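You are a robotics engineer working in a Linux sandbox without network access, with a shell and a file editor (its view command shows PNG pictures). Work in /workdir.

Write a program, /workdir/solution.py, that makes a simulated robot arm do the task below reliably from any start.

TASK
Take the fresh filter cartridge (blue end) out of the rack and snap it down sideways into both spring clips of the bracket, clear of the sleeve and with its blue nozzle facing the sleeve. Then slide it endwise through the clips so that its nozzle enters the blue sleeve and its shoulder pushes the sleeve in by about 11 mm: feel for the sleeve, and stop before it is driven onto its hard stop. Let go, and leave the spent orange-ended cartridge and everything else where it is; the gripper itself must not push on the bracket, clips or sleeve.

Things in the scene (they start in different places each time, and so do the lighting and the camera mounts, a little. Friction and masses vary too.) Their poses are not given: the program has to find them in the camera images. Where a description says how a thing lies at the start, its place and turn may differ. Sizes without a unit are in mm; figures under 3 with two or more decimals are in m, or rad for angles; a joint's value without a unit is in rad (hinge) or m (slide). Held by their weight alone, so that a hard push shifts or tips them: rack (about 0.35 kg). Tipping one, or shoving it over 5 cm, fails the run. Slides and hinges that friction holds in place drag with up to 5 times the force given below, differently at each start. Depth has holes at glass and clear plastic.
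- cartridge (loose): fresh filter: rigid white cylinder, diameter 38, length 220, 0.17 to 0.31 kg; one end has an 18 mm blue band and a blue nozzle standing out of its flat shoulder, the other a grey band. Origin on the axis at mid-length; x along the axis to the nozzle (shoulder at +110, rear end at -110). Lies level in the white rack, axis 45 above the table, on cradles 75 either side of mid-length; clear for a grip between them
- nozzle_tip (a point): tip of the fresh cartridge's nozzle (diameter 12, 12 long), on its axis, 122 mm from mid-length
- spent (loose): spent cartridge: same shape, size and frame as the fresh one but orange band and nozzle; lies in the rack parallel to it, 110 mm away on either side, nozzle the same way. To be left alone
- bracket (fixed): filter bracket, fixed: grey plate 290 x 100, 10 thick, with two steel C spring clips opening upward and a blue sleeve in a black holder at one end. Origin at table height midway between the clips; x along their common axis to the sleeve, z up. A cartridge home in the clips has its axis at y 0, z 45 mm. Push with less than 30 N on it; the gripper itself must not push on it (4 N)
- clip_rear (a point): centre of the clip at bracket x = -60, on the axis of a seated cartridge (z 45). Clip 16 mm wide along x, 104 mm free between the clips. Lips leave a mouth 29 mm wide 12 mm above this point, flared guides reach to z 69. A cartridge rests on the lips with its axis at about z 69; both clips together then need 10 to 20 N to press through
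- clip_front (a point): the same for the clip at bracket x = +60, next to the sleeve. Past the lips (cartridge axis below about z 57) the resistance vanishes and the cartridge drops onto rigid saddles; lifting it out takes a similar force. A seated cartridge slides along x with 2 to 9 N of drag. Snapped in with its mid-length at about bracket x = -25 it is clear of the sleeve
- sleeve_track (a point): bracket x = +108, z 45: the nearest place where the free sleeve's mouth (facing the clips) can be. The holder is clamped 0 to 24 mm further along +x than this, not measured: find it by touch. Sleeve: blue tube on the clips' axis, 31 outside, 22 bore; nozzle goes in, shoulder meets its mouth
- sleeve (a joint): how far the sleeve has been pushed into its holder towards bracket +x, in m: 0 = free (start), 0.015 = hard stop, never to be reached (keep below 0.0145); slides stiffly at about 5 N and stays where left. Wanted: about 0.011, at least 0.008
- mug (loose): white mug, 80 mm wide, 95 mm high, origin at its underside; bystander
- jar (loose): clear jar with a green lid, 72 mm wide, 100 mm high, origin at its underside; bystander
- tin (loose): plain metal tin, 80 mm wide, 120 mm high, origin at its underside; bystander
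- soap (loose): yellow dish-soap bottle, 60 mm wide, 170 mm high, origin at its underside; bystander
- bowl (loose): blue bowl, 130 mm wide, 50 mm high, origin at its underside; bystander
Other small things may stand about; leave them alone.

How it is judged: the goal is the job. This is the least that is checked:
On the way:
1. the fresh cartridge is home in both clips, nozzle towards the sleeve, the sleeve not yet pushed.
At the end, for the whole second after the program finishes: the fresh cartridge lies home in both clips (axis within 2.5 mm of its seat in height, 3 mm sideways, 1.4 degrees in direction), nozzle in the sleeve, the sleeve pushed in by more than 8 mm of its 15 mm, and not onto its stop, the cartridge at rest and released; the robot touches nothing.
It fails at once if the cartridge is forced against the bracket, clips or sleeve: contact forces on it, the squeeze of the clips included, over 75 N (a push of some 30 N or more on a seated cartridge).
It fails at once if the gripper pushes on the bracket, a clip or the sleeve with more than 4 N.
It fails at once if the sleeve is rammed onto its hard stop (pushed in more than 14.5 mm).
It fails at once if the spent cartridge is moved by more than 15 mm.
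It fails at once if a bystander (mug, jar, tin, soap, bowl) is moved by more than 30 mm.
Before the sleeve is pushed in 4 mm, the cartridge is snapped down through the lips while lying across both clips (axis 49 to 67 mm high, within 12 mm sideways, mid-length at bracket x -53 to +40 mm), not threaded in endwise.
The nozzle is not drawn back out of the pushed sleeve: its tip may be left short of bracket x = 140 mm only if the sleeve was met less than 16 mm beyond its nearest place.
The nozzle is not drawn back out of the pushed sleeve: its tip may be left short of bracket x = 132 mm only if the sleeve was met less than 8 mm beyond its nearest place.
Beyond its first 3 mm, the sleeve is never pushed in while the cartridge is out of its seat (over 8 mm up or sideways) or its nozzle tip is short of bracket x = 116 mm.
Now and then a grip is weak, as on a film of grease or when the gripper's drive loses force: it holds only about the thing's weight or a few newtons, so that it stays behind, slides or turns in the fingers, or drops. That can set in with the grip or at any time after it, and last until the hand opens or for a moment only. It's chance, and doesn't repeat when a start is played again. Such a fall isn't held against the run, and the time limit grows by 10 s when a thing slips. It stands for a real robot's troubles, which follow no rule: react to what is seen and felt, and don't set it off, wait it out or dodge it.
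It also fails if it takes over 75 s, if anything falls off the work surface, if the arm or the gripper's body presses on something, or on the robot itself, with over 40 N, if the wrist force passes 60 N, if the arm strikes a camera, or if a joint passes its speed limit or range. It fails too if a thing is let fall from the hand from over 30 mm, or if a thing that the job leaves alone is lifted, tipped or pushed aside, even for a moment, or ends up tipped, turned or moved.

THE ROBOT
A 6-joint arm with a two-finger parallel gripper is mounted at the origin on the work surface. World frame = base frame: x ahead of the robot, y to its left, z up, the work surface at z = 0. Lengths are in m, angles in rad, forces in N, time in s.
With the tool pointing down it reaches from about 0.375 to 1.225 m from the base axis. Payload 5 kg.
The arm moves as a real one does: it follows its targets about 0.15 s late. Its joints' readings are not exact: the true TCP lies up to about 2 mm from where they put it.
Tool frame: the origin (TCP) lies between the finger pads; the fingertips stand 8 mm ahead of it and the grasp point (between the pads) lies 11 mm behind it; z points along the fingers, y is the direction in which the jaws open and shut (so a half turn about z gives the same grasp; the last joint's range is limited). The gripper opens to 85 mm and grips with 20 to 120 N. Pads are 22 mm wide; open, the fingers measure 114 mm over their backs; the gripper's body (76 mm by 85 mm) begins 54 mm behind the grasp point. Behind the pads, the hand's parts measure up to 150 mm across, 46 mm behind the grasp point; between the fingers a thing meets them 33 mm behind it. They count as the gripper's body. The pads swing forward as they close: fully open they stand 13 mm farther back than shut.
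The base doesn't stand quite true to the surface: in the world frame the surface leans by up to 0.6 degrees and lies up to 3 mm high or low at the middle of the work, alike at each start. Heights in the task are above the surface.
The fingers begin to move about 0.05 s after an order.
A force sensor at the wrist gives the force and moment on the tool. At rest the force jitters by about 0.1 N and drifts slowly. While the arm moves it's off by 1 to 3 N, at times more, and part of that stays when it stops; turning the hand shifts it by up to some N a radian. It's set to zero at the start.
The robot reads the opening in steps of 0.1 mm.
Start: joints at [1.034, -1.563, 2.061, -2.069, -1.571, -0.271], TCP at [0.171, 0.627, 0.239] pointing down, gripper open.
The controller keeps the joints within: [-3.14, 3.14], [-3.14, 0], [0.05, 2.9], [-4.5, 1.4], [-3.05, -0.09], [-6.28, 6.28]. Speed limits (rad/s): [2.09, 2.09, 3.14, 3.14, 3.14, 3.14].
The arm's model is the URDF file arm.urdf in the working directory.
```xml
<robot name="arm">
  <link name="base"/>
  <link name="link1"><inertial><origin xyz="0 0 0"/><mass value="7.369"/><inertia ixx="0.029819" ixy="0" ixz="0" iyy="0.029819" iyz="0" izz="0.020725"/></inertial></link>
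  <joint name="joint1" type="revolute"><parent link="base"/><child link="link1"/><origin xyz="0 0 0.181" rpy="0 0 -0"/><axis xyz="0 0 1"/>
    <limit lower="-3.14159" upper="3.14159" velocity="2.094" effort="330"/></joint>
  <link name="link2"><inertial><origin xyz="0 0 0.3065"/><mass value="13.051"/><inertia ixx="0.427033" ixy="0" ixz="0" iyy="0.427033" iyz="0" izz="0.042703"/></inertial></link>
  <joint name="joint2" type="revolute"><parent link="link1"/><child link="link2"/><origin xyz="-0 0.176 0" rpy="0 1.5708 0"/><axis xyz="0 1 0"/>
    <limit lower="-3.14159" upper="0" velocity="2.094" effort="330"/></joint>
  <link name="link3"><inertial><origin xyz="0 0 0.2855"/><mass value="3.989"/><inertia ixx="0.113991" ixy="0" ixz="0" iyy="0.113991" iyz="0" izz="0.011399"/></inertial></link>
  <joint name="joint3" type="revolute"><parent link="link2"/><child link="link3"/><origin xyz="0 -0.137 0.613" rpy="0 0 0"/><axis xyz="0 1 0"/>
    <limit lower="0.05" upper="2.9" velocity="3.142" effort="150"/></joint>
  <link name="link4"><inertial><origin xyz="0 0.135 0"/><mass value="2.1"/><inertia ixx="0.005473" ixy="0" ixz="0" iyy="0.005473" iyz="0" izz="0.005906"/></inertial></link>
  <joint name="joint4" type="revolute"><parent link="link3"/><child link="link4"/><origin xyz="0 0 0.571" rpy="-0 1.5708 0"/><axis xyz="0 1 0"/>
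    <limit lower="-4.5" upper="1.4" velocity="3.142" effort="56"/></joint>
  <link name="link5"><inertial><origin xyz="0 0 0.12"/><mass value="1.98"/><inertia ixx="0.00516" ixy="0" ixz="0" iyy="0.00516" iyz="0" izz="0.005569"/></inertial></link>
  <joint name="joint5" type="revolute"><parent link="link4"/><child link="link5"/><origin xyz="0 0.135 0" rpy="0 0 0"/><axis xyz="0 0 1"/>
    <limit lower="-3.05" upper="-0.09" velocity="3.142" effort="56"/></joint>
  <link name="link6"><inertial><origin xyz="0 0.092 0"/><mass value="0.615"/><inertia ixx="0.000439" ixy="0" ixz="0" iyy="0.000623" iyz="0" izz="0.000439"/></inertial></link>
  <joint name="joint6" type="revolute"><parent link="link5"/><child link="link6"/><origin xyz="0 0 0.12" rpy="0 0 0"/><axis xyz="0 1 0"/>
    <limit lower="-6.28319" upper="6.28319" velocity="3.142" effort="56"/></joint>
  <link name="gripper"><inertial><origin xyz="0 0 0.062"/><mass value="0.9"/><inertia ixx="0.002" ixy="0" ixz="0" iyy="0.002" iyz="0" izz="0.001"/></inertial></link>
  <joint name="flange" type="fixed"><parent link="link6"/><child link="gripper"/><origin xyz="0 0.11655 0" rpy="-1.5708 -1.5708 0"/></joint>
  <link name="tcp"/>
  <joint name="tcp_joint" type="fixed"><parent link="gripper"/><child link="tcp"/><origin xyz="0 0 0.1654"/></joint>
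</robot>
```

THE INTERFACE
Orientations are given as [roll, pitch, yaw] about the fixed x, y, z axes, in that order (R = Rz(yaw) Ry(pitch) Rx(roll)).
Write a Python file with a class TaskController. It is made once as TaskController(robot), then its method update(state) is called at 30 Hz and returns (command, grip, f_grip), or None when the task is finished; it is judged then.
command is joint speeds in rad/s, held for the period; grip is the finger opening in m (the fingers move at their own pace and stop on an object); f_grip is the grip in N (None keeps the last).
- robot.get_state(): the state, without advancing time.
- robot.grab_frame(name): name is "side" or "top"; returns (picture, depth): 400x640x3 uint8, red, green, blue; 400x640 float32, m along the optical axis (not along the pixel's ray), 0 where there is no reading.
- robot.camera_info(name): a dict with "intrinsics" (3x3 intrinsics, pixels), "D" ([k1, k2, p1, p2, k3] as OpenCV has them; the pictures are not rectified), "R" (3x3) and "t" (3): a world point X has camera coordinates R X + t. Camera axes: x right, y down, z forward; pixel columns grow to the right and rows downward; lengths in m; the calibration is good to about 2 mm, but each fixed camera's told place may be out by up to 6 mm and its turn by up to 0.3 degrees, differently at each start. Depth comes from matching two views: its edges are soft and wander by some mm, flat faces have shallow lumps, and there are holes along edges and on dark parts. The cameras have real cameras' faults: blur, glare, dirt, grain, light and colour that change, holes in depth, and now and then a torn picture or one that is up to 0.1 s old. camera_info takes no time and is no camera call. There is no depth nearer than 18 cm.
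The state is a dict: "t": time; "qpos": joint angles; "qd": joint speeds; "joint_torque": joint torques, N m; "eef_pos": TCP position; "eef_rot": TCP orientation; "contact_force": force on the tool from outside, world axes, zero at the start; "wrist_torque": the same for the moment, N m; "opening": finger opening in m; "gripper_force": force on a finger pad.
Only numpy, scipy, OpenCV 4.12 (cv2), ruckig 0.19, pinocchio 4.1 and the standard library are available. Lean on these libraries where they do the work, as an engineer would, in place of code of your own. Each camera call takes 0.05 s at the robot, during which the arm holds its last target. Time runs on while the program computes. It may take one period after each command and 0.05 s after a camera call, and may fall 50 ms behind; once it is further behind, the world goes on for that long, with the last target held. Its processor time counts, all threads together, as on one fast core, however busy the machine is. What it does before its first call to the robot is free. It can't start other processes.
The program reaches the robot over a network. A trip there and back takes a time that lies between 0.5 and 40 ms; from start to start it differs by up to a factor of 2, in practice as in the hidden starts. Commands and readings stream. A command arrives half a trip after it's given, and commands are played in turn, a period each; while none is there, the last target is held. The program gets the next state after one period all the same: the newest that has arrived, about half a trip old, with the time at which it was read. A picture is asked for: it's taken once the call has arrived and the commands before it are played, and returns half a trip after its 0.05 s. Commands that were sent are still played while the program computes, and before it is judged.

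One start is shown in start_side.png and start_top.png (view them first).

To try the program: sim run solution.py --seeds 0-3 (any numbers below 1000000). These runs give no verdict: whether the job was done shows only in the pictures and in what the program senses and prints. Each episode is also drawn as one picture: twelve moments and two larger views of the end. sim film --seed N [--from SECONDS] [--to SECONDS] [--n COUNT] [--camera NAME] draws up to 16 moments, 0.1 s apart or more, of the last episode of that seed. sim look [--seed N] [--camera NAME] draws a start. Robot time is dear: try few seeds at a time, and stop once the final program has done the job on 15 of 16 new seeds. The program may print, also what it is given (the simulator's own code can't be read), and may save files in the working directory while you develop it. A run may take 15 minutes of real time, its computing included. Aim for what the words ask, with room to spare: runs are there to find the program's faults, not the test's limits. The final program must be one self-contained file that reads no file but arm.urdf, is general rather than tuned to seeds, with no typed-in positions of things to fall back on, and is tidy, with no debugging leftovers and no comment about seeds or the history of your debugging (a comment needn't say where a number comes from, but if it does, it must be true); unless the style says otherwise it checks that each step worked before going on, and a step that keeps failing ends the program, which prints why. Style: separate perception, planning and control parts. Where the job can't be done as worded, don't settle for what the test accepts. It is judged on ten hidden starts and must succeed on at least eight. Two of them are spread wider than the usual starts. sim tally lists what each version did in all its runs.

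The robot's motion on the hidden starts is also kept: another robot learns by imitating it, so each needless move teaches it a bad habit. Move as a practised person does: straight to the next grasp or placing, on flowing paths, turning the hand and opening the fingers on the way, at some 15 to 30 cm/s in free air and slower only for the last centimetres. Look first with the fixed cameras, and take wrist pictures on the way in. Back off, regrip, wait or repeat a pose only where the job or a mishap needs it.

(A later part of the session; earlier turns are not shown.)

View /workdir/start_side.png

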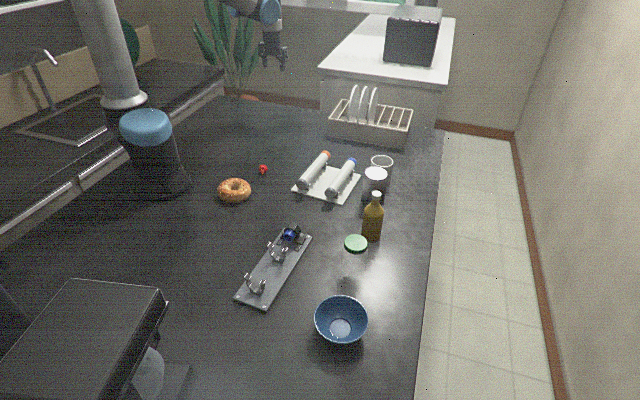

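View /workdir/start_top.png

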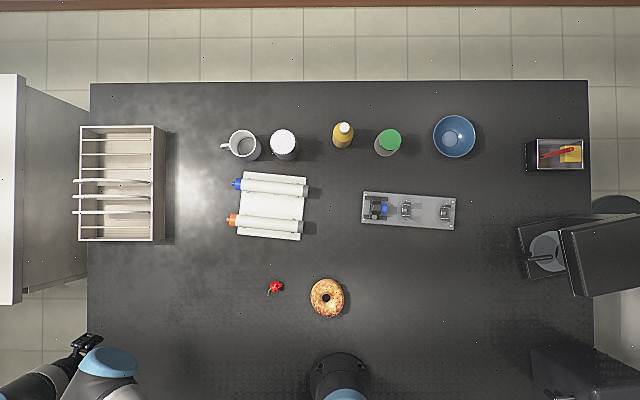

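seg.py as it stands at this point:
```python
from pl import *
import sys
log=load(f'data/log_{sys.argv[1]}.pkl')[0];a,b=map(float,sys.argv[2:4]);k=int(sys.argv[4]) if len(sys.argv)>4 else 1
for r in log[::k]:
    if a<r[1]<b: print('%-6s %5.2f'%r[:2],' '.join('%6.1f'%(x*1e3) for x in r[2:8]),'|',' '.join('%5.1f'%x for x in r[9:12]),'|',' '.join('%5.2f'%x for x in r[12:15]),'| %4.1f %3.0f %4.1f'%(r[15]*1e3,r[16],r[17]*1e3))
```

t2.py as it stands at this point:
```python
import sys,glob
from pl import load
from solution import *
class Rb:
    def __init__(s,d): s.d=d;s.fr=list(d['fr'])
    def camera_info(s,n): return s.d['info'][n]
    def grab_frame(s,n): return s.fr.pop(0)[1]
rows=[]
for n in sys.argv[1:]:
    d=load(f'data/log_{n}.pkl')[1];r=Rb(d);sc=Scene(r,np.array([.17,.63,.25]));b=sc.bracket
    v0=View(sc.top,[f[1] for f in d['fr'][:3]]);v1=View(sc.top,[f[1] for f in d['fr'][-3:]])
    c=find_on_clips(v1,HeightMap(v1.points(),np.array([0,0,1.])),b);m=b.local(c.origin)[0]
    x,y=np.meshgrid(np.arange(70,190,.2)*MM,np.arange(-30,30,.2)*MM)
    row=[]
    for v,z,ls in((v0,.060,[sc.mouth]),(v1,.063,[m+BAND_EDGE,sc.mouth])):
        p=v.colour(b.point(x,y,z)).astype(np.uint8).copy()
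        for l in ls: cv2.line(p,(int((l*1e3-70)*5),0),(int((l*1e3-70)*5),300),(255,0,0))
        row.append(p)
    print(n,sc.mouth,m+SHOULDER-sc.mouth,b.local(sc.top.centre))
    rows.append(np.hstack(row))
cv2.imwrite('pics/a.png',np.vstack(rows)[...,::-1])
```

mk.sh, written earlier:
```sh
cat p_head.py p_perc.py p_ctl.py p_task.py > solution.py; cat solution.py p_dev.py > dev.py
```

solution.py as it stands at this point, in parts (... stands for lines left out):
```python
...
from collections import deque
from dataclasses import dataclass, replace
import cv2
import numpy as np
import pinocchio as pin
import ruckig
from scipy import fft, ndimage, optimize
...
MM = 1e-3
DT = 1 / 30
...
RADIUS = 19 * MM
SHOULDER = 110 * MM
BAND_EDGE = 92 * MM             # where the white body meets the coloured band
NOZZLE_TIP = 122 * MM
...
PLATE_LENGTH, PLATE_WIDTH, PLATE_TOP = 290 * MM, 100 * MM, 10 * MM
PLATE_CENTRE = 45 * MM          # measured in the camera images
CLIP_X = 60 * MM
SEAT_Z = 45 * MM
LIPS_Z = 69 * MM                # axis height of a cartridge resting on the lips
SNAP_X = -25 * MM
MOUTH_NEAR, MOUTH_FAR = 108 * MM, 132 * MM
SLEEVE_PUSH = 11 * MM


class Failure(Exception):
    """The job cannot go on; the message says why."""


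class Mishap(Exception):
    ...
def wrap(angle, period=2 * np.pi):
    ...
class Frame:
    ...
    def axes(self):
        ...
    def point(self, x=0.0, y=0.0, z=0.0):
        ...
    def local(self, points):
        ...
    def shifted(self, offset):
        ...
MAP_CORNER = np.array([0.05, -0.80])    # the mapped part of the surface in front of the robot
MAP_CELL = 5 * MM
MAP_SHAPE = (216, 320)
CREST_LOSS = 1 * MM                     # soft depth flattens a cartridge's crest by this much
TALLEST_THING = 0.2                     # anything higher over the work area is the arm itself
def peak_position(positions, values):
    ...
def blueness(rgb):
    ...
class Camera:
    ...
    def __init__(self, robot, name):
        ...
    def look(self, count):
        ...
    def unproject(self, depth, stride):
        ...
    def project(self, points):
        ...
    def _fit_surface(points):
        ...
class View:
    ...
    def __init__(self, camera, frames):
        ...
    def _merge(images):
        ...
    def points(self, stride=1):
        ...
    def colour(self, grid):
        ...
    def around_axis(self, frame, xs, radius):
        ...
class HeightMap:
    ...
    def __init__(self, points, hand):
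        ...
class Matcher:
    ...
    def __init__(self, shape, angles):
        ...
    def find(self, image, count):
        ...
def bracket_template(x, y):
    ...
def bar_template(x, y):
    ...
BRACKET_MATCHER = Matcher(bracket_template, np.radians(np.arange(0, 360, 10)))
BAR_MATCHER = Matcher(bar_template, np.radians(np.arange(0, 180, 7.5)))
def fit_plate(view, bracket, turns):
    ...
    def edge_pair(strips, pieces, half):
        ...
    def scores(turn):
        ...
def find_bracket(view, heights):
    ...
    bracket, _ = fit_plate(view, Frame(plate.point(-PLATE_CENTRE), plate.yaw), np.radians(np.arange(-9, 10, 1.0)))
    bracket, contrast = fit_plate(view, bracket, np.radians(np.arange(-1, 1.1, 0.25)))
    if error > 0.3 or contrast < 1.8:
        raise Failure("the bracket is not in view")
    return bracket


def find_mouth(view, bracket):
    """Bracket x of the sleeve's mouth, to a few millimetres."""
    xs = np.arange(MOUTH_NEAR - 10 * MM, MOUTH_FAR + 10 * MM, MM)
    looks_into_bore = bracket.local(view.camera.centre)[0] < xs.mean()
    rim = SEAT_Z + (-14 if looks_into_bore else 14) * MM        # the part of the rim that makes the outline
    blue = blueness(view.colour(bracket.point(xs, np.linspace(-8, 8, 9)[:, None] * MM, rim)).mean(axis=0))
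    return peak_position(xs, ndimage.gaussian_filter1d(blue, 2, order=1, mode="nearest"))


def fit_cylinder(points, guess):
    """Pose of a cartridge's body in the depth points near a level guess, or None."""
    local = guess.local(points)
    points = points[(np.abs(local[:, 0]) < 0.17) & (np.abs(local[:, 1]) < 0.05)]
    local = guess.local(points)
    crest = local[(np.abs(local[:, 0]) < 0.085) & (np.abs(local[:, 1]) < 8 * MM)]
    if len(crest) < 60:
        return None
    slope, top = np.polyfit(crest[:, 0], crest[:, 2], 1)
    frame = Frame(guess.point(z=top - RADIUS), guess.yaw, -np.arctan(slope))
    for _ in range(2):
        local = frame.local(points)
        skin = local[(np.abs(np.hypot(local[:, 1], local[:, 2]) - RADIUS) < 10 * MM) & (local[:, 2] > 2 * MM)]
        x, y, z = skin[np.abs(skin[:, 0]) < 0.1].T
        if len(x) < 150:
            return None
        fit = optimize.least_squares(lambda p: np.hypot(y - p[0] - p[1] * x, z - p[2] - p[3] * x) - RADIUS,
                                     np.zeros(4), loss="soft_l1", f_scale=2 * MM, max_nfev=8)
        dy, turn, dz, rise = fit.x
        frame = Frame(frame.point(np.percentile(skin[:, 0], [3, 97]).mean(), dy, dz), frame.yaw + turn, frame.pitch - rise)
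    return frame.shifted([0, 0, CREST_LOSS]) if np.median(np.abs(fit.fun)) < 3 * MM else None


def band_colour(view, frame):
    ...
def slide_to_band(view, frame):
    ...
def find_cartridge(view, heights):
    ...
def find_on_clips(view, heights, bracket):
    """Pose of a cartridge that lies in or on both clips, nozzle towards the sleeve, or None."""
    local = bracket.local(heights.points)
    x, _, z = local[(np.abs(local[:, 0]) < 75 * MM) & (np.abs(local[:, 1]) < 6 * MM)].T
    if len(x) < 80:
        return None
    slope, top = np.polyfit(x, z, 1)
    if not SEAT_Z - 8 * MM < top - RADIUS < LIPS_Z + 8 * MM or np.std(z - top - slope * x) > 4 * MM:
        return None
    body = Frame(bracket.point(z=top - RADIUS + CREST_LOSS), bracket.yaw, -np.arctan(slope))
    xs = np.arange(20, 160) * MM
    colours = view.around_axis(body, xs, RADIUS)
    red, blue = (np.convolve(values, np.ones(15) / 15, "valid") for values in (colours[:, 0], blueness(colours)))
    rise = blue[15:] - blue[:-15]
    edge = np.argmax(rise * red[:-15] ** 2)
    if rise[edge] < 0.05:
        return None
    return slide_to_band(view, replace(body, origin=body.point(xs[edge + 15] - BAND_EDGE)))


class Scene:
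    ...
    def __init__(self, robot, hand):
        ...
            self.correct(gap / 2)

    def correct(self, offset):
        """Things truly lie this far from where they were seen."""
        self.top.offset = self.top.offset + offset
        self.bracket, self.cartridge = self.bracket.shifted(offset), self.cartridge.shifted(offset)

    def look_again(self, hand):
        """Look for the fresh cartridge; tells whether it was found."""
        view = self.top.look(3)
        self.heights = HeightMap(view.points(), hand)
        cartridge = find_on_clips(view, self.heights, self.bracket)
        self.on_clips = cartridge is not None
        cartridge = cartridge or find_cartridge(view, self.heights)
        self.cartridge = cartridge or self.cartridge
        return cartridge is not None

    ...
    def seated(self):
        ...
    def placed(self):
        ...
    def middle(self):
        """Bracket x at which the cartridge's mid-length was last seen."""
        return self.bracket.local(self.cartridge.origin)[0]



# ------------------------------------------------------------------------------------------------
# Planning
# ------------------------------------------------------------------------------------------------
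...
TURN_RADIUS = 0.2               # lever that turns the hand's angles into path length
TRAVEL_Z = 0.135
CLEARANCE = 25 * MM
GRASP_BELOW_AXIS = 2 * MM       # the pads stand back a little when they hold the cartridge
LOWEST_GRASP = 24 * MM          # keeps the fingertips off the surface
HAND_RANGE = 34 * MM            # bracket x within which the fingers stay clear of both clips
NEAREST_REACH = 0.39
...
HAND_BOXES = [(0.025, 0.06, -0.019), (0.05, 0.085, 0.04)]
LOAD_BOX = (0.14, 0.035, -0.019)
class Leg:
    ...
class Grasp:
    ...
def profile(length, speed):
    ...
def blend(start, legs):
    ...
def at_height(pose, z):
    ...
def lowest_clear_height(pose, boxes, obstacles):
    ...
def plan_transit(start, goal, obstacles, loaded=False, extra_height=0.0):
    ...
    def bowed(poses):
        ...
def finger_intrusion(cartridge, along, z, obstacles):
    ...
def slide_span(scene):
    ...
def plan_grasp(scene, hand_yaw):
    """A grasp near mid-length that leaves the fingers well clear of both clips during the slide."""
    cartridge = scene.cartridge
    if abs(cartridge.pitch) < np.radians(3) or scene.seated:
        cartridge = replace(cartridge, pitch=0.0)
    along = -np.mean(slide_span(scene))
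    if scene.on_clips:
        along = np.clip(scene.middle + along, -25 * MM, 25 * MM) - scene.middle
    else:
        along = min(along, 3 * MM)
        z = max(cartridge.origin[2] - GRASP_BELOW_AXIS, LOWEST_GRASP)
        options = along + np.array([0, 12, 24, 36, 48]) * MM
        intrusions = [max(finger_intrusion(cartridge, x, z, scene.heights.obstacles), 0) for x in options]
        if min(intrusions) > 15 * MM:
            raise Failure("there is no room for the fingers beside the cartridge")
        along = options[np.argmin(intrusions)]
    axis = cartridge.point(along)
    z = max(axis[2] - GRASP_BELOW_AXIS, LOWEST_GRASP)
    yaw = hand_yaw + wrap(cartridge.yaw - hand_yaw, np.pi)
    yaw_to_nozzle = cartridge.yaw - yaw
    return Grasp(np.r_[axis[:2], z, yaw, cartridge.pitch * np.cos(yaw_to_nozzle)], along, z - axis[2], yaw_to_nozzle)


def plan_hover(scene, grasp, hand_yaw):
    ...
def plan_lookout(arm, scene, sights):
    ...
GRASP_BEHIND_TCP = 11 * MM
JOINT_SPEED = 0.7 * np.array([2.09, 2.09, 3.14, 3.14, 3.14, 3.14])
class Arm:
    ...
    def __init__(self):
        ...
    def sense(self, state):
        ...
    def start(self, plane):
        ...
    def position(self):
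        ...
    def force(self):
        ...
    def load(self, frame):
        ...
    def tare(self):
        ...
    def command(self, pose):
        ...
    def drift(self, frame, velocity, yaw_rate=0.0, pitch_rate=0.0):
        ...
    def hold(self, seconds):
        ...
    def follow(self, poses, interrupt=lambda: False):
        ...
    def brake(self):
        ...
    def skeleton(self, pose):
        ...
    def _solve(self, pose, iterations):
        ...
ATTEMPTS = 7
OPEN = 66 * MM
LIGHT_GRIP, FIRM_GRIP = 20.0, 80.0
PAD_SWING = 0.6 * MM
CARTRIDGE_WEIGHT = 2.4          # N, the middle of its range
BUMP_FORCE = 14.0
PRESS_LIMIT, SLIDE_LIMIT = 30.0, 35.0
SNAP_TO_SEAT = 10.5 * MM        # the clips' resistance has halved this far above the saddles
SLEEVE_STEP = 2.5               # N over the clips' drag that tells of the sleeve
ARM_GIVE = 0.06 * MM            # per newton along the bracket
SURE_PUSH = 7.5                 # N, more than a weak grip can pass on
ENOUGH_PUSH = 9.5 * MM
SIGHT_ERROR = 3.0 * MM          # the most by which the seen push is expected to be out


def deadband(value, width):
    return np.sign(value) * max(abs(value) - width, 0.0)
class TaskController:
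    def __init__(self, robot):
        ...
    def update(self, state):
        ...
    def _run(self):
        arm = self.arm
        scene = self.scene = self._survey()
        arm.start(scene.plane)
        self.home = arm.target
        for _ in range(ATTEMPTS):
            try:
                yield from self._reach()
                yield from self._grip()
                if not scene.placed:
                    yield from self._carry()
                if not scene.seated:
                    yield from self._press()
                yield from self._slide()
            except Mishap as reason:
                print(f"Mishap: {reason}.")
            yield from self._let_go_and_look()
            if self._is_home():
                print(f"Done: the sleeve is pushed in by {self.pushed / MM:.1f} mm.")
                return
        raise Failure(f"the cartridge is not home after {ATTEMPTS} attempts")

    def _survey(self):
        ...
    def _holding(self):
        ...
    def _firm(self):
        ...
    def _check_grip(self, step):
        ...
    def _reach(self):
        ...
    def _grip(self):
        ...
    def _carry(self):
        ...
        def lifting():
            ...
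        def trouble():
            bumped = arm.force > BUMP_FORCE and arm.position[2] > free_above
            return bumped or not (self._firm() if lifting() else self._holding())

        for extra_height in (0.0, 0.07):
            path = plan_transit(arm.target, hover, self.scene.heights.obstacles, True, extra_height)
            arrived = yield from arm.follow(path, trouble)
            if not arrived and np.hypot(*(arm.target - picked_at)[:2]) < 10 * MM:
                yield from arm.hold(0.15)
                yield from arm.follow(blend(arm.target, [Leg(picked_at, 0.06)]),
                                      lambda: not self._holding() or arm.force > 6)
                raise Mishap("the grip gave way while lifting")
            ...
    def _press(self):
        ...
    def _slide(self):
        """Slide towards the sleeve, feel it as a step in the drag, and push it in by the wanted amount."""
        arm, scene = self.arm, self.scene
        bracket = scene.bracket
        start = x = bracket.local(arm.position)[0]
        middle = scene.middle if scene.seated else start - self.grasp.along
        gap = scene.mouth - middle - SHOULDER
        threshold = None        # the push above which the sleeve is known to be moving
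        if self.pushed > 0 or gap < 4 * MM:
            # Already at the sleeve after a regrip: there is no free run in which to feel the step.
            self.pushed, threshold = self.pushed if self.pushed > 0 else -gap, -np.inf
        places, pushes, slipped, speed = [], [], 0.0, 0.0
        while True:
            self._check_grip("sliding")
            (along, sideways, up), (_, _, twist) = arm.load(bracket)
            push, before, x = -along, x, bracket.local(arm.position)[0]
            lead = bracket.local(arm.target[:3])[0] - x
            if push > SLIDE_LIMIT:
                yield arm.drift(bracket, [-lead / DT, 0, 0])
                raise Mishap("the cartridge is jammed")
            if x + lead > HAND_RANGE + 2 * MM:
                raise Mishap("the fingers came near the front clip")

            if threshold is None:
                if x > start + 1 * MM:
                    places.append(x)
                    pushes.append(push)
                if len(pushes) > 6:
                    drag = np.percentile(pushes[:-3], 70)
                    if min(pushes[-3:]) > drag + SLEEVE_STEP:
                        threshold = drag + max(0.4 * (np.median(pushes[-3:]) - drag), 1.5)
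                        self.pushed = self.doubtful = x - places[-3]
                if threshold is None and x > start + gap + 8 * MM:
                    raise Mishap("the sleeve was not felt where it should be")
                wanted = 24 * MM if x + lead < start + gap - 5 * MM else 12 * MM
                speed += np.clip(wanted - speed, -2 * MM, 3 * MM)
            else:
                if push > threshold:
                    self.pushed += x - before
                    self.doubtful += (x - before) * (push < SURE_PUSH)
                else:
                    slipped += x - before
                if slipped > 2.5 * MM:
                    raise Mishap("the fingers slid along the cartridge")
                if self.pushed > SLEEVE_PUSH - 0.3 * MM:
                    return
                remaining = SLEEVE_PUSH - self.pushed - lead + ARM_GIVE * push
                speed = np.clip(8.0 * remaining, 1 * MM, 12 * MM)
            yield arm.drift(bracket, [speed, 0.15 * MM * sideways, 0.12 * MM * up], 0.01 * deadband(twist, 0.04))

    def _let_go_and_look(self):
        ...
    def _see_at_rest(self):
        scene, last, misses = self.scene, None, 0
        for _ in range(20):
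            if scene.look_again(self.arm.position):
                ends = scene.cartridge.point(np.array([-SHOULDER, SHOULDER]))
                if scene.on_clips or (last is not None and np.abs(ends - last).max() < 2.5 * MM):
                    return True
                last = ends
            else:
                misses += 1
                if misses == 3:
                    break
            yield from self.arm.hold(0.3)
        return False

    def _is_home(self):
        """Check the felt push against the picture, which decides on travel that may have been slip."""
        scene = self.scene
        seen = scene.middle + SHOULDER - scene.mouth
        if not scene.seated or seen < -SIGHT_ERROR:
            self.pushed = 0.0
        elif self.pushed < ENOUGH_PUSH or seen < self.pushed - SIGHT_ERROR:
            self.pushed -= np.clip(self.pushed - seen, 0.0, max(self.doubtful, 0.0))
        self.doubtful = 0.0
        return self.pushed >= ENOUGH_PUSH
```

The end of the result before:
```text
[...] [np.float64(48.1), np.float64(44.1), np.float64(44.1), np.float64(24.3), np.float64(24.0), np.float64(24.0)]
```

```bash
cd /workdir; python3 seg.py 5245 3.7 9.6 3
```

```text
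grip    3.71  422.4   99.9   41.8  422.4   99.9   41.8 |  -0.2   0.1   0.1 |  0.00  0.00  0.00 | 49.5   0  0.0
grip    3.81  422.4   99.9   41.8  422.4   99.9   41.8 |  -0.1  -0.2   0.3 |  0.00  0.00 -0.00 | 45.5   0  0.0
grip    3.91  422.4   99.9   41.8  422.4   99.9   41.8 |  -0.0  -0.1  -0.1 | -0.00 -0.00 -0.00 | 41.5   0  0.0
grip    4.01  422.4  100.0   41.7  422.4   99.9   42.4 |  -0.2   2.5   5.8 |  0.72  0.05 -0.16 | 37.7  12  0.0
grip    4.11  422.4   99.9   42.2  422.4   99.9   42.4 |   0.5  -0.0  -1.9 | -0.03 -0.09 -0.11 | 36.5  57  0.0
carry   4.21  422.4  100.0   42.3  422.4   99.9   42.6 |   1.6   1.3   4.4 |  0.27 -0.50 -0.42 | 36.0  81  0.0
carry   4.31  422.4   99.9   42.4  422.4   99.9   46.2 |   0.2  -0.6   0.4 | -0.08 -0.09 -0.09 | 36.0  80  0.0
carry   4.41  422.3  100.1   43.7  422.4   99.9   57.2 |  -0.2  -0.1  -1.2 |  0.00 -0.02  0.01 | 36.0  79  0.0
carry   4.51  422.3  100.3   49.6  422.4   99.9   75.3 |  -0.1  -0.1  -1.6 | -0.00 -0.01 -0.00 | 36.0  79  0.0
carry   4.61  422.3  100.2   62.2  422.4   99.9   96.7 |  -0.4   0.1  -1.3 |  0.00 -0.02 -0.00 | 36.1  72  0.0
carry   4.71  422.4  100.0   80.5  422.2   99.8  116.1 |  -0.3   0.6  -0.7 | -0.00 -0.02 -0.00 | 36.2  68  0.0
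carry   4.81  422.4   99.8  100.6  418.7   99.0  129.1 |  -0.1   0.2   0.1 |  0.00 -0.05  0.00 | 36.2  68  0.0
carry   4.91  421.0   99.3  117.8  408.0   96.6  134.3 |   0.8   0.0   0.2 |  0.03 -0.15  0.00 | 36.2  68  0.0
carry   5.01  415.2   98.0  128.8  389.6   92.5  135.0 |   1.0   0.6   0.7 |  0.05 -0.21 -0.00 | 36.2  68  0.0
carry   5.11  402.4   95.2  133.3  363.9   86.7  135.0 |   1.2   0.7  -0.1 |  0.05 -0.23  0.00 | 36.2  68  0.0
carry   5.21  382.3   90.8  134.5  335.0   80.2  135.0 |   2.0   0.1  -0.1 |  0.04 -0.19 -0.00 | 36.2  68  0.0
carry   5.31  356.6   84.8  134.8  305.7   73.6  135.0 |   1.4  -0.4  -0.5 |  0.02 -0.08 -0.00 | 36.2  68  0.0
carry   5.41  328.3   78.4  134.9  276.5   67.0  135.0 |   0.1   0.6  -1.1 | -0.01 -0.03 -0.01 | 36.2  68  0.0
carry   5.51  299.3   71.8  134.9  247.2   60.5  135.0 |   0.5   0.1  -0.1 |  0.00 -0.02  0.00 | 36.2  68  0.0
carry   5.61  270.2   65.2  134.9  218.0   53.9  135.0 |   0.9   0.7  -0.2 | -0.01 -0.00 -0.00 | 36.2  68  0.0
carry   5.71  241.0   58.7  134.9  188.8   47.3  135.0 |   0.0   0.0  -1.2 | -0.01 -0.01 -0.00 | 36.2  68  0.0
carry   5.81  211.8   52.1  134.8  159.5   40.7  135.0 |   1.0   0.5  -0.3 | -0.01 -0.01  0.00 | 36.2  68  0.0
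carry   5.91  182.6   45.5  134.8  130.3   34.1  135.0 |   0.3   1.0   0.7 | -0.01 -0.01 -0.01 | 36.2  68  0.0
carry   6.01  153.4   39.0  134.8  101.0   27.6  135.0 |   0.9   0.2  -0.0 | -0.01 -0.01 -0.00 | 36.2  68  0.0
carry   6.11  124.2   32.4  134.8   71.8   21.0  135.0 |   0.9  -0.7  -0.8 | -0.02 -0.01 -0.01 | 36.2  68  0.0
carry   6.21   95.0   25.8  134.8   42.6   14.4  135.0 |   0.7  -0.5   0.6 | -0.02 -0.00 -0.00 | 36.2  68  0.0
carry   6.31   65.8   19.2  134.8   16.0    8.4  135.0 |   0.6  -0.0  -0.5 | -0.02  0.01  0.00 | 36.2  68  0.0
carry   6.41   37.5   12.9  134.9   -4.0    3.9  134.2 |   0.1  -0.8   0.3 | -0.04  0.10 -0.00 | 36.2  68  0.0
carry   6.51   13.0    7.4  134.6  -16.2    1.2  128.4 |  -1.1  -0.4  -0.5 | -0.06  0.18  0.00 | 36.2  68  0.0
carry   6.61   -5.0    3.4  132.2  -21.0    0.1  115.8 |  -1.1  -0.3   0.2 | -0.07  0.21 -0.01 | 36.2  68  0.0
carry   6.71  -15.7    1.0  124.4  -21.5    0.0  100.5 |  -1.4   0.4   0.4 | -0.06  0.19  0.00 | 36.2  68  0.0
carry   6.81  -20.0    0.2  111.6  -21.5    0.0   87.4 |  -0.6  -0.6   0.4 | -0.04  0.08 -0.00 | 36.2  68  0.0
carry   6.91  -21.1    0.2   97.5  -21.5    0.0   81.1 |   0.0   0.4  -1.1 | -0.02  0.02 -0.01 | 36.2  68  0.0
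carry   7.01  -21.3    0.3   86.8  -21.5    0.0   80.0 |  -0.4  -0.8  -1.6 | -0.02 -0.00  0.00 | 36.2  68  0.0
press   7.11  -21.3    0.4   81.7  -21.5    0.0   79.0 |   0.1  -0.3  -0.9 | -0.02 -0.00 -0.00 | 36.2  68  0.0
press   7.21  -21.4    0.3   79.9  -21.5    0.0   77.5 |  -0.0  -0.2  -0.4 | -0.02  0.01 -0.01 | 36.2  68  0.0
press   7.31  -21.4    0.2   78.5  -21.5    0.0   76.0 |   0.1  -0.2  -0.2 | -0.01  0.01  0.00 | 36.2  68  0.0
press   7.41  -21.4    0.2   77.0  -21.5    0.0   74.4 |  -0.1   0.2   0.1 | -0.00  0.00 -0.00 | 36.2  68  0.0
press   7.51  -21.4    0.2   75.5  -21.5    0.0   72.8 |   0.2   0.1   0.4 |  0.01 -0.00  0.01 | 36.2  68  0.0
press   7.61  -21.4    0.2   73.9  -21.5    0.0   71.2 |  -0.1   0.1  -0.0 | -0.01  0.00 -0.00 | 36.2  68  0.0
press   7.71  -21.4    0.2   72.3  -21.5    0.0   69.6 |   0.5  -0.0  -0.1 |  0.00 -0.01  0.00 | 36.2  68  0.0
press   7.81  -21.4    0.2   70.7  -21.5    0.0   68.0 |   0.5  -0.1  -0.0 | -0.00  0.01 -0.00 | 36.2  68  0.0
press   7.91  -21.4    0.2   69.1  -21.5    0.0   66.4 |  -0.0  -0.5   1.2 | -0.16  0.01  0.01 | 36.2  68  0.0
press   8.01  -21.6   -0.2   67.8  -21.5   -0.2   65.0 |   0.2  -3.1   4.2 | -0.84 -0.05 -0.01 | 36.2  68  0.0
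press   8.11  -21.7   -0.6   66.5  -21.5   -0.5   63.9 |   0.4  -3.6   7.2 | -1.01 -0.05 -0.06 | 36.2  68  0.0
press   8.21  -21.8   -0.9   65.4  -21.5   -0.7   62.4 |  -0.0  -1.3  10.3 | -0.35  0.01 -0.01 | 36.3  68  0.0
press   8.31  -21.8   -1.1   64.1  -21.5   -0.7   60.8 |   0.2  -0.3  10.1 | -0.05  0.01 -0.01 | 36.3  68  0.0
press   8.41  -21.8   -1.1   62.5  -21.5   -0.7   59.2 |   0.5  -0.0   9.8 |  0.04 -0.01 -0.00 | 36.4  68  0.0
press   8.51  -21.8   -1.2   60.9  -21.5   -0.7   57.6 |   0.2   0.3  10.4 |  0.08  0.01 -0.00 | 36.4  68  0.0
press   8.61  -21.8   -1.2   59.4  -21.5   -0.7   56.0 |  -0.2   0.4  11.0 |  0.06  0.09  0.01 | 36.3  79  0.0
press   8.71  -21.8   -1.3   57.9  -21.5   -0.6   54.4 |  -0.1   1.6  14.8 |  0.37 -0.10  0.02 | 36.3  79  0.0
press   8.81  -21.9   -1.3   56.4  -21.5   -0.5   52.9 |   0.1   2.0  15.6 |  0.47 -0.17  0.03 | 36.3  79  0.0
press   8.91  -21.9   -1.3   54.8  -21.5   -0.4   51.3 |  -0.2   2.0  16.3 |  0.42 -0.20  0.03 | 36.3  79  0.0
press   9.01  -21.9   -1.2   53.2  -21.5   -0.3   49.7 |  -0.6   0.8  16.0 |  0.27 -0.20  0.02 | 36.3  79  0.0
press   9.11  -21.9   -1.1   51.6  -21.5   -0.3   48.2 |  -0.6   0.2  13.2 |  0.01 -0.29 -0.01 | 36.3  79  0.0
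press   9.21  -21.8   -0.9   49.9  -21.5   -0.3   47.1 |   0.6  -1.3  10.1 | -0.31 -0.61 -0.07 | 36.3  79  0.0
press   9.31  -21.8   -0.9   48.6  -21.5   -0.4   46.3 |  -0.2  -0.9   9.9 | -0.30 -0.43 -0.03 | 36.3  79  0.0
press   9.41  -21.7   -0.9   47.5  -21.5   -0.4   45.4 |  -0.1  -1.3   7.9 | -0.40 -0.37 -0.02 | 36.3  79  0.0
press   9.51  -21.7   -0.9   46.6  -21.5   -0.5   43.8 |   0.2  -1.7   6.9 | -0.43 -0.47 -0.03 | 36.3  79  0.0
```

```bash
cd /workdir; python3 - <<'E'
def rep(s,a,b):
    assert a in s,a
    return s.replace(a,b)
s=open('p_head.py').read()
s=rep(s,"SLEEVE_PUSH =","SLEEVE_SHOWING = 20 * MM        # length of the free sleeve before its holder, measured in the images\nSLEEVE_PUSH =")
open('p_head.py','w').write(s)
s=open('p_perc.py').read()
a=s.index("def find_mouth");b=s.index("def fit_cylinder")
s=s[:a]+'''def find_mouth(view, bracket):
    """Bracket x of the sleeve's mouth, to a millimetre or two."""
    xs = np.arange(MOUTH_NEAR - 10 * MM, MOUTH_FAR + 10 * MM, MM)

    def blue_rise(x, z):
        colours = view.colour(bracket.point(x, np.linspace(-8, 8, 9)[:, None] * MM, SEAT_Z + z)).mean(axis=0)
        return ndimage.gaussian_filter1d(blueness(colours), 2, order=1, mode="nearest")

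    if bracket.local(view.camera.centre)[0] > xs.mean():
        return peak_position(xs, blue_rise(xs, 14 * MM))
    # Seen into the bore, the blue begins at the rim's underside and ends where the top enters the holder.
    return peak_position(xs, blue_rise(xs, -14 * MM) - blue_rise(xs + SLEEVE_SHOWING, 14 * MM))


'''+s[b:]
s=rep(s,"if rise[edge] < 0.05:","if rise[edge] < 0.025:")
s=rep(s,'''    def look_again(self, hand):
        """Look for the fresh cartridge; tells whether it was found."""''','''    def look_again(self, hand, anywhere):
        """Look for the fresh cartridge on the clips, or anywhere; tells whether it was found."""''')
s=rep(s,'''        cartridge = cartridge or find_cartridge(view, self.heights)
''','''        if anywhere and not self.on_clips:
            cartridge = find_cartridge(view, self.heights)
''')
s=rep(s,'''        return self.bracket.local(self.cartridge.origin)[0]
''','''        return self.bracket.local(self.cartridge.origin)[0]

    @property
    def seen_push(self):
        """How far the cartridge's shoulder was last seen beyond the free sleeve's mouth."""
        return self.middle + SHOULDER - self.mouth
''')
open('p_perc.py','w').write(s)
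s=open('p_ctl.py').read()
s=rep(s,"along + np.array([0, 12, 24, 36, 48]) * MM","along + np.arange(0, 71, 10) * MM")
s=rep(s,'''    axis = cartridge.point(along)
''','''    axis = cartridge.point(along)
    if not 0.33 < np.hypot(*axis[:2]) < 1.2:
        raise Failure("the cartridge is out of reach")
''')
open('p_ctl.py','w').write(s)
s=open('p_task.py').read()
s=rep(s,"SURE_PUSH = 7.5 ","SURE_PUSH = 12.0")
s=rep(s,"scene.look_again(self.arm.position)","scene.look_again(self.arm.position, anywhere=self.pushed <= 0)")
s=rep(s,'''        seen = scene.middle + SHOULDER - scene.mouth
        if not scene.seated or seen < -SIGHT_ERROR:''','''        seen = scene.seen_push
        if not scene.seated:''')
s=rep(s,'''print(f"Done: the sleeve is pushed in by {self.pushed / MM:.1f} mm.")''','''print(f"Done: sleeve pushed in {self.pushed / MM:.1f} mm by feel, {scene.seen_push / MM:.1f} mm by sight.")''')
s=rep(s,"the grip gave way while lifting","the cartridge did not lift cleanly")
s=rep(s,'''        middle = scene.middle if scene.seated else start - self.grasp.along
        gap = scene.mouth - middle - SHOULDER
''','''        gap = -scene.seen_push if scene.seated else scene.mouth - (start - self.grasp.along + SHOULDER)
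''')
open('p_task.py','w').write(s)
E
sh mk.sh; python3 t2.py 5357 5611 5892 4638 4402 4508 4409 5067 4557 5013 5245; python3 t3.py | cut -c1-40 | paste - - - -; sed -n '/^# Task/,$p' solution.py; awk 'length>120' solution.py
```

```text
5357 0.1252185566723347 0.010682992584180484 [-0.12674937 -0.01006167  1.22545852]
5611 0.12336196085810663 0.010372892056129679 [0.37423248 0.01800544 1.22642687]
5892 0.13011876538395886 0.011446020855366196 [-0.09462672  0.06520495  1.22365954]
4638 0.11884567320346834 0.010307200978038167 [0.35649589 0.01155415 1.21123147]
4402 0.11475823177397253 0.01058772530780415 [-0.23082287 -0.11507255  1.21372646]
4508 0.12689629969000818 0.010476137629790577 [ 0.21288685 -0.00371362  1.20427511]
4409 0.12346526688337328 0.010787788312357133 [-0.19848782 -0.05106204  1.21604672]
5067 0.12808244740217928 0.010251241400142108 [-0.17717048 -0.0743732   1.23052252]
4557 0.12116782294213774 0.011028813055367015 [-0.1911384  -0.11733575  1.23080293]
5013 0.13029069238901142 0.010719819261355401 [0.19992043 0.02998995 1.21336751]
5245 0.11005620937794448 0.01131518765843427 [0.21398391 0.02896233 1.22685179]
000 off [1.7 0.6] m123 al-2 z43 H142/135	001 off [-0.2 -3.7] m125 al-3 z43 H140/1	002 off [-2.8 -3. ] m122 al-1 z44 H141/1	003 off [ 2.4 -4.8] m117 al3 z42 H148/13
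004 off [ 0.2 -1.2] m119 al1 z43 H146/13	005 off [ 0.5 -2.1] m130 al-6 z43 H141/1	006 off [2.8 0.7] m115 al3 z43 H140/135 	007 off [0.1 0.1] m127 al-4 z42 H144/135
008 off [-1.6 -5.3] m113 al3 z43 H141/13	009 off [-0.8  4.7] m109 al3 z42 H145/13	010 off [-0.9 -1.5] m118 al2 z42 H144/13	011 off [-3.2 -4.1] m109 al3 z42 H147/13
012 off [2.3 0.2] m116 al3 z42 H144/135 	013 off [-2.5  3.9] m117 al2 z43 H140/13	014 off [-3.9 -5.8] m122 al-1 z42 H142/1	015 off [-1.2 -5. ] m116 al3 z43 H140/13
016 off [ 8.4 -6.3] m124 al-2 z43 H143/1	017 off [ 2.9 -0.4] m114 al3 z42 H140/13	018 off [0.6 6.6] m111 al3 z42 H145/135 	019 off [3.5 1.2] m127 al-4 z44 H144/135
020 off [ 2.1 -9. ] m129 al-5 z43 H140/1	021 off [-3.9 -5.2] m127 al-4 z43 H141/1	022 off [3.6 2.7] m109 al3 z41 H143/135 	023 off [ 1.4 -6.3] m128 al-5 z42 H143/1
024 off [ 3.9 -7.8] m117 al2 z43 H140/13	025 off [ 2.5 -2.6] m125 al-3 z43 H140/1	026 off [ 6.9 -2.8] m122 al-1 z42 H144/1	027 off [1.3 1.1] m114 al3 z43 H140/135 
# Task
# ------------------------------------------------------------------------------------------------

ATTEMPTS = 7
OPEN = 66 * MM
LIGHT_GRIP, FIRM_GRIP = 20.0, 80.0
PAD_SWING = 0.6 * MM
CARTRIDGE_WEIGHT = 2.4          # N, the middle of its range
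BUMP_FORCE = 14.0
PRESS_LIMIT, SLIDE_LIMIT = 30.0, 35.0
SNAP_TO_SEAT = 10.5 * MM        # the clips' resistance has halved this far above the saddles
SLEEVE_STEP = 2.5               # N over the clips' drag that tells of the sleeve
ARM_GIVE = 0.06 * MM            # per newton along the bracket
SURE_PUSH = 12.0                # N, more than a weak grip can pass on
ENOUGH_PUSH = 9.5 * MM
SIGHT_ERROR = 3.0 * MM          # the most by which the seen push is expected to be out


def deadband(value, width):
    return np.sign(value) * max(abs(value) - width, 0.0)


class TaskController:
    def __init__(self, robot):
        self.robot = robot
        self.arm = Arm()
        self.scene = self.grasp = self.home = None
        self.pushed = 0.0       # how far the sleeve has been pushed in
        self.doubtful = 0.0     # the part of that in which the fingers might have been sliding
        self.commands = self._run()

    def update(self, state):
        self.arm.sense(state)
        try:
            return next(self.commands, None)
        except Failure as reason:
            print(f"Stopped: {reason}.")
            return None

    def _run(self):
        arm = self.arm
        scene = self.scene = self._survey()
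        arm.start(scene.plane)
        self.home = arm.target
        for _ in range(ATTEMPTS):
            try:
                yield from self._reach()
                yield from self._grip()
                if not scene.placed:
                    yield from self._carry()
                if not scene.seated:
                    yield from self._press()
                yield from self._slide()
            except Mishap as reason:
                print(f"Mishap: {reason}.")
            yield from self._let_go_and_look()
            if self._is_home():
                print(f"Done: sleeve pushed in {self.pushed / MM:.1f} mm by feel, {scene.seen_push / MM:.1f} mm by sight.")
                return
        raise Failure(f"the cartridge is not home after {ATTEMPTS} attempts")

    def _survey(self):
        for tries_left in (2, 1, 0):
            try:
                return Scene(self.robot, self.arm.position)
            except Failure:
                if not tries_left:
                    raise

    def _holding(self):
        return abs(self.arm.state["opening"] - 2 * RADIUS) < 6 * MM

    def _firm(self):
        return self._holding() and self.arm.state["gripper_force"] > FIRM_GRIP / 4

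    def _check_grip(self, step):
        if not self._firm():
            raise Mishap(f"the grip gave way while {step}")

    def _reach(self):
        arm = self.arm
        self.grasp = plan_grasp(self.scene, arm.target[3])
        arm.opening, arm.squeeze = OPEN, LIGHT_GRIP
        path = plan_transit(arm.target, self.grasp.pose, self.scene.heights.obstacles)
        if not (yield from arm.follow(path, lambda: arm.force > BUMP_FORCE)):
            raise Mishap("the hand met something on its way to the cartridge")

    def _grip(self):
        """Close gently; if one pad touches first, centre the hand so that nothing is dragged along."""
        arm = self.arm
        jaws = Frame(arm.target[:3], arm.target[3])
        for period in range(40):
            arm.opening = max(arm.opening - 40 * MM * DT, 2 * RADIUS - 4 * MM) if period >= 3 else OPEN
            yield arm.command(arm.target)
            slack, sideways = arm.state["opening"] - 2 * RADIUS, arm.load(jaws)[0, 1]
            if slack < 3 * MM:
                break
            if period <= 7:
                arm.tare()
            elif abs(sideways) > 0.9:
                offset = jaws.axes[:, 1] * np.sign(sideways) * slack / 2
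                self.scene.correct(offset)
                arm.opening = arm.state["opening"]
                yield from arm.follow(blend(arm.target, [Leg(arm.target + np.r_[offset, 0, 0])]))
                arm.opening = 2 * RADIUS
                yield from arm.hold(0.1)
                break
        # The pads swing forward as they squeeze, so the hand rises by as much.
        risen = at_height(arm.target, arm.target[2] + PAD_SWING)
        for period in range(20):
            arm.opening, arm.squeeze = 0.0, float(np.interp(period, [1, 6], [LIGHT_GRIP, FIRM_GRIP]))
            yield arm.command(risen)
            if arm.squeeze == FIRM_GRIP and arm.state["gripper_force"] > FIRM_GRIP / 2:
                break
        self._check_grip("closing")
        arm.zero[2] -= CARTRIDGE_WEIGHT

    def _carry(self):
        """Carry the cartridge to just above the clips; put it back if the grip gives way during the lift."""
        arm = self.arm
        picked_at, hover = arm.target, plan_hover(self.scene, self.grasp, arm.target[3])
        free_above = picked_at[2] + 15 * MM

        def lifting():
            return np.hypot(*(arm.target - picked_at)[:2]) < 1 * MM

        def trouble():
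            bumped = arm.force > BUMP_FORCE and arm.position[2] > free_above
            return bumped or not (self._firm() if lifting() else self._holding())

        for extra_height in (0.0, 0.07):
            path = plan_transit(arm.target, hover, self.scene.heights.obstacles, True, extra_height)
            arrived = yield from arm.follow(path, trouble)
            if not arrived and np.hypot(*(arm.target - picked_at)[:2]) < 10 * MM:
                yield from arm.hold(0.15)
                yield from arm.follow(blend(arm.target, [Leg(picked_at, 0.06)]),
                                      lambda: not self._holding() or arm.force > 6)
                raise Mishap("the cartridge did not lift cleanly")
            if not self._holding():
                raise Mishap("the cartridge slipped out of the hand")
            if np.hypot(*(arm.target - hover)[:2]) < 3 * MM:
                return
            free_above = arm.target[2] + 40 * MM
        raise Failure("the cartridge keeps meeting something on its way to the bracket")

    def _press(self):
        """Press down through the lips, giving way sideways, and land softly on the saddles."""
        arm, bracket = self.arm, self.scene.bracket
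        seat = SEAT_Z + self.grasp.above
        floor = max(seat - 8 * MM, SEAT_Z - 10 * MM)
        lips_ahead = arm.target[2] > seat + 19 * MM
        pitch_per_height = arm.target[4] / max(arm.target[2] - seat, 5 * MM)
        if not self.scene.placed and arm.force < 5:
            for _ in range(9):
                yield arm.drift(bracket, [0, 0, -15 * MM])
            if arm.force < 3:
                arm.tare()

        peak, least, snapped = 0.0, np.inf, False
        while True:
            (_, sideways, resistance), (_, _, twist) = arm.load(bracket)
            z = arm.position[2]
            peak = max(peak, resistance)
            if peak > 2 or not self._holding():
                self._check_grip("pressing")
            if not snapped and peak > 7 and resistance < peak / 2 and z < seat + 30 * MM:
                snapped, seat = True, z - SNAP_TO_SEAT
                floor = max(seat - 5 * MM, SEAT_Z - 10 * MM)
            if snapped or z < seat + 5 * MM:
                least = min(least, resistance)
            if resistance > least + 3:
                break
            if resistance > PRESS_LIMIT:
                yield arm.command(at_height(arm.target, z + 0.5 * MM))
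                raise Mishap("the cartridge does not go into the clips")
            missed_lips = lips_ahead and peak < 7 and z < seat + 14 * MM
            still_resisting = snapped and least > 2 and z < seat + 4.5 * MM
            if missed_lips or still_resisting or z < floor:
                raise Mishap("the cartridge slid in the fingers instead of entering the clips")

            speed = np.clip(3.0 * (arm.target[2] - seat - 1.2 * MM), 2.2 * MM, 16 * MM)
            speed *= np.clip(1.3 - abs(sideways) / 6, 0.2, 1) * np.clip((PRESS_LIMIT + 1 - resistance) / 9, 0.2, 1)
            gain = 0.3 if snapped else 1.0
            velocity = [0, gain * np.clip(deadband(sideways, 0.5), -10, 10) * MM, -speed]
            levelling = -pitch_per_height * speed if arm.target[4] * pitch_per_height > 0 else 0.0
            yield arm.drift(bracket, velocity, 0.03 * deadband(twist, 0.04), levelling)

        yield arm.command(at_height(arm.target, z))
        if not snapped or least > 1.0 or z > seat + 4.5 * MM:
            raise Mishap("the cartridge was not felt to snap in")
        self.scene.correct(bracket.axes[:, 1] * bracket.local(arm.position)[1])

    def _slide(self):
        """Slide towards the sleeve, feel it as a step in the drag, and push it in by the wanted amount."""
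        arm, scene = self.arm, self.scene
        bracket = scene.bracket
        start = x = bracket.local(arm.position)[0]
        gap = -scene.seen_push if scene.seated else scene.mouth - (start - self.grasp.along + SHOULDER)
        threshold = None        # the push above which the sleeve is known to be moving
        if self.pushed > 0 or gap < 4 * MM:
            # Already at the sleeve after a regrip: there is no free run in which to feel the step.
            self.pushed, threshold = self.pushed if self.pushed > 0 else -gap, -np.inf
        places, pushes, slipped, speed = [], [], 0.0, 0.0
        while True:
            self._check_grip("sliding")
            (along, sideways, up), (_, _, twist) = arm.load(bracket)
            push, before, x = -along, x, bracket.local(arm.position)[0]
            lead = bracket.local(arm.target[:3])[0] - x
            if push > SLIDE_LIMIT:
                yield arm.drift(bracket, [-lead / DT, 0, 0])
                raise Mishap("the cartridge is jammed")
            if x + lead > HAND_RANGE + 2 * MM:
                raise Mishap("the fingers came near the front clip")

            if threshold is None:
                if x > start + 1 * MM:
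                    places.append(x)
                    pushes.append(push)
                if len(pushes) > 6:
                    drag = np.percentile(pushes[:-3], 70)
                    if min(pushes[-3:]) > drag + SLEEVE_STEP:
                        threshold = drag + max(0.4 * (np.median(pushes[-3:]) - drag), 1.5)
                        self.pushed = self.doubtful = x - places[-3]
                if threshold is None and x > start + gap + 8 * MM:
                    raise Mishap("the sleeve was not felt where it should be")
                wanted = 24 * MM if x + lead < start + gap - 5 * MM else 12 * MM
                speed += np.clip(wanted - speed, -2 * MM, 3 * MM)
            else:
                if push > threshold:
                    self.pushed += x - before
                    self.doubtful += (x - before) * (push < SURE_PUSH)
                else:
                    slipped += x - before
                if slipped > 2.5 * MM:
                    raise Mishap("the fingers slid along the cartridge")
                if self.pushed > SLEEVE_PUSH - 0.3 * MM:
                    return
                remaining = SLEEVE_PUSH - self.pushed - lead + ARM_GIVE * push
                speed = np.clip(8.0 * remaining, 1 * MM, 12 * MM)
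            yield arm.drift(bracket, [speed, 0.15 * MM * sideways, 0.12 * MM * up], 0.01 * deadband(twist, 0.04))

    def _let_go_and_look(self):
        """Open, withdraw out of the top camera's way, and see where the cartridge has come to rest."""
        arm, scene = self.arm, self.scene
        arm.opening, arm.squeeze = OPEN, LIGHT_GRIP
        for _ in range(20):
            yield arm.command(arm.target)
            if arm.state["opening"] > 2 * RADIUS + 6 * MM:
                break
        if np.linalg.norm(scene.bracket.local(arm.target[:3])[:2]) < 50 * MM:
            sights = scene.bracket.point(np.linspace(-0.075, 0.14, 4), 0, SEAT_Z)
        else:
            sights = at_height(arm.target[:3], RADIUS) + 0.13 * np.array([[0, 0, 0], [1, 0, 0], [0, 1, 0], [0, -1, 0]])
        for pose in (plan_lookout(arm, scene, sights), self.home):
            if pose is None:
                continue
            pose = np.r_[pose[:3], arm.target[3], 0]
            if not (yield from arm.follow(plan_transit(arm.target, pose, scene.heights.obstacles),
                                          lambda: arm.force > 2 * BUMP_FORCE)):
                raise Failure("the hand met something as it withdrew")
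            yield from arm.hold(0.1)
            if (yield from self._see_at_rest()):
                arm.tare()
                return
        raise Failure("the fresh cartridge is nowhere to be seen at rest")

    def _see_at_rest(self):
        scene, last, misses = self.scene, None, 0
        for _ in range(20):
            if scene.look_again(self.arm.position, anywhere=self.pushed <= 0):
                ends = scene.cartridge.point(np.array([-SHOULDER, SHOULDER]))
                if scene.on_clips or (last is not None and np.abs(ends - last).max() < 2.5 * MM):
                    return True
                last = ends
            else:
                misses += 1
                if misses == 3:
                    break
            yield from self.arm.hold(0.3)
        return False

    def _is_home(self):
        """Check the felt push against the picture, which decides on travel that may have been slip."""
        scene = self.scene
        seen = scene.seen_push
        if not scene.seated:
            self.pushed = 0.0
        elif self.pushed < ENOUGH_PUSH or seen < self.pushed - SIGHT_ERROR:
            self.pushed -= np.clip(self.pushed - seen, 0.0, max(self.doubtful, 0.0))
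        self.doubtful = 0.0
        return self.pushed >= ENOUGH_PUSH
        frame = Frame(frame.point(np.percentile(skin[:, 0], [3, 97]).mean(), dy, dz), frame.yaw + turn, frame.pitch - rise)
        if (np.clip(joints, self.model.lowerPositionLimit + 0.02, self.model.upperPositionLimit - 0.02) != joints).any():
                print(f"Done: sleeve pushed in {self.pushed / MM:.1f} mm by feel, {scene.seen_push / MM:.1f} mm by sight.")
```

```bash
cd /workdir; python3 - <<'E'
def rep(s,a,b):
    assert a in s,a
    return s.replace(a,b)
s=open('p_perc.py').read()
s=rep(s,"        frame = Frame(frame.point(np.percentile(skin[:, 0], [3, 97]).mean(), dy, dz), frame.yaw","        middle = np.percentile(skin[:, 0], [3, 97]).mean()\n        frame = Frame(frame.point(middle, dy, dz), frame.yaw")
open('p_perc.py','w').write(s)
s=open('p_ctl.py').read()
s=rep(s,"        if (np.clip(joints, self.model.lowerPositionLimit + 0.02, self.model.upperPositionLimit - 0.02) != joints).any():","        if np.minimum(joints - self.model.lowerPositionLimit, self.model.upperPositionLimit - joints).min() < 0.02:")
open('p_ctl.py','w').write(s)
s=open('p_task.py').read()
s=rep(s,'"Done: sleeve pushed in {self','"Done: sleeve in {self')
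s=rep(s,"SIGHT_ERROR = 3.0","SIGHT_ERROR = 2.2")
s=rep(s,'''            self.pushed, threshold = self.pushed if self.pushed > 0 else -gap, -np.inf
''','''            self.pushed = self.pushed if self.pushed > 0 else -gap
            threshold = -np.inf
''')
open('p_task.py','w').write(s)
E
sh mk.sh; awk 'length>120' solution.py; sim run solution.py --seeds 2000-2007
```

```text
seed 2000: ran (16.87 s, 0.07 s of it while the program computed)
  peaks (forces smoothed over 0.04 s; joint_speed as a share of its limit): {'wrist_N': 15.6, 'joint_speed': 0.26}
  printed:
    Done: sleeve in 10.7 mm by feel, 11.4 mm by sight.
seed 2001: ran (17.64 s, 0.08 s of it while the program computed)
  peaks (forces smoothed over 0.04 s; joint_speed as a share of its limit): {'wrist_N': 16.6, 'joint_speed': 0.28}
  printed:
    Done: sleeve in 10.7 mm by feel, 10.0 mm by sight.
seed 2002: ran (17.43 s, 0.08 s of it while the program computed)
  peaks (forces smoothed over 0.04 s; joint_speed as a share of its limit): {'wrist_N': 15.55, 'joint_speed': 0.32}
  printed:
    Done: sleeve in 10.7 mm by feel, 9.5 mm by sight.
seed 2003: ran (17.44 s, 0.09 s of it while the program computed)
  peaks (forces smoothed over 0.04 s; joint_speed as a share of its limit): {'wrist_N': 16.83, 'joint_speed': 0.35}
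  printed:
    Done: sleeve in 10.7 mm by feel, 10.5 mm by sight.
seed 2004: ran (17.48 s, 0.1 s of it while the program computed)
  peaks (forces smoothed over 0.04 s; joint_speed as a share of its limit): {'wrist_N': 17.4, 'joint_speed': 0.33}
  printed:
    Done: sleeve in 10.7 mm by feel, 10.4 mm by sight.
seed 2005: ran (18.72 s, 0.08 s of it while the program computed)
  peaks (forces smoothed over 0.04 s; joint_speed as a share of its limit): {'wrist_N': 15.14, 'joint_speed': 0.39}
  printed:
    Done: sleeve in 10.7 mm by feel, 10.3 mm by sight.
seed 2006: ran (27.13 s, 0.1 s of it while the program computed)
  peaks (forces smoothed over 0.04 s; joint_speed as a share of its limit): {'wrist_N': 15.34, 'joint_speed': 0.33}
  printed:
    Mishap: the cartridge was not felt to snap in.
    Mishap: the grip gave way while pressing.
    Done: sleeve in 10.8 mm by feel, 10.2 mm by sight.
seed 2007: ran (17.26 s, 0.07 s of it while the program computed)
  peaks (forces smoothed over 0.04 s; joint_speed as a share of its limit): {'wrist_N': 13.18, 'joint_speed': 0.34}
  printed:
    Done: sleeve in 10.7 mm by feel, 9.8 mm by sight.
seed 2000 drawn, picture: /workdir/pics/film_50_2000.png
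seed 2001 drawn, picture: /workdir/pics/film_50_2001.png
seed 2002 drawn, picture: /workdir/pics/film_50_2002.png
seed 2003 drawn, picture: /workdir/pics/film_50_2003.png
seed 2004 drawn, picture: /workdir/pics/film_50_2004.png
seed 2005 drawn, picture: /workdir/pics/film_50_2005.png
seed 2006 drawn, picture: /workdir/pics/film_50_2006.png
seed 2007 drawn, picture: /workdir/pics/film_50_2007.png
8 run
```

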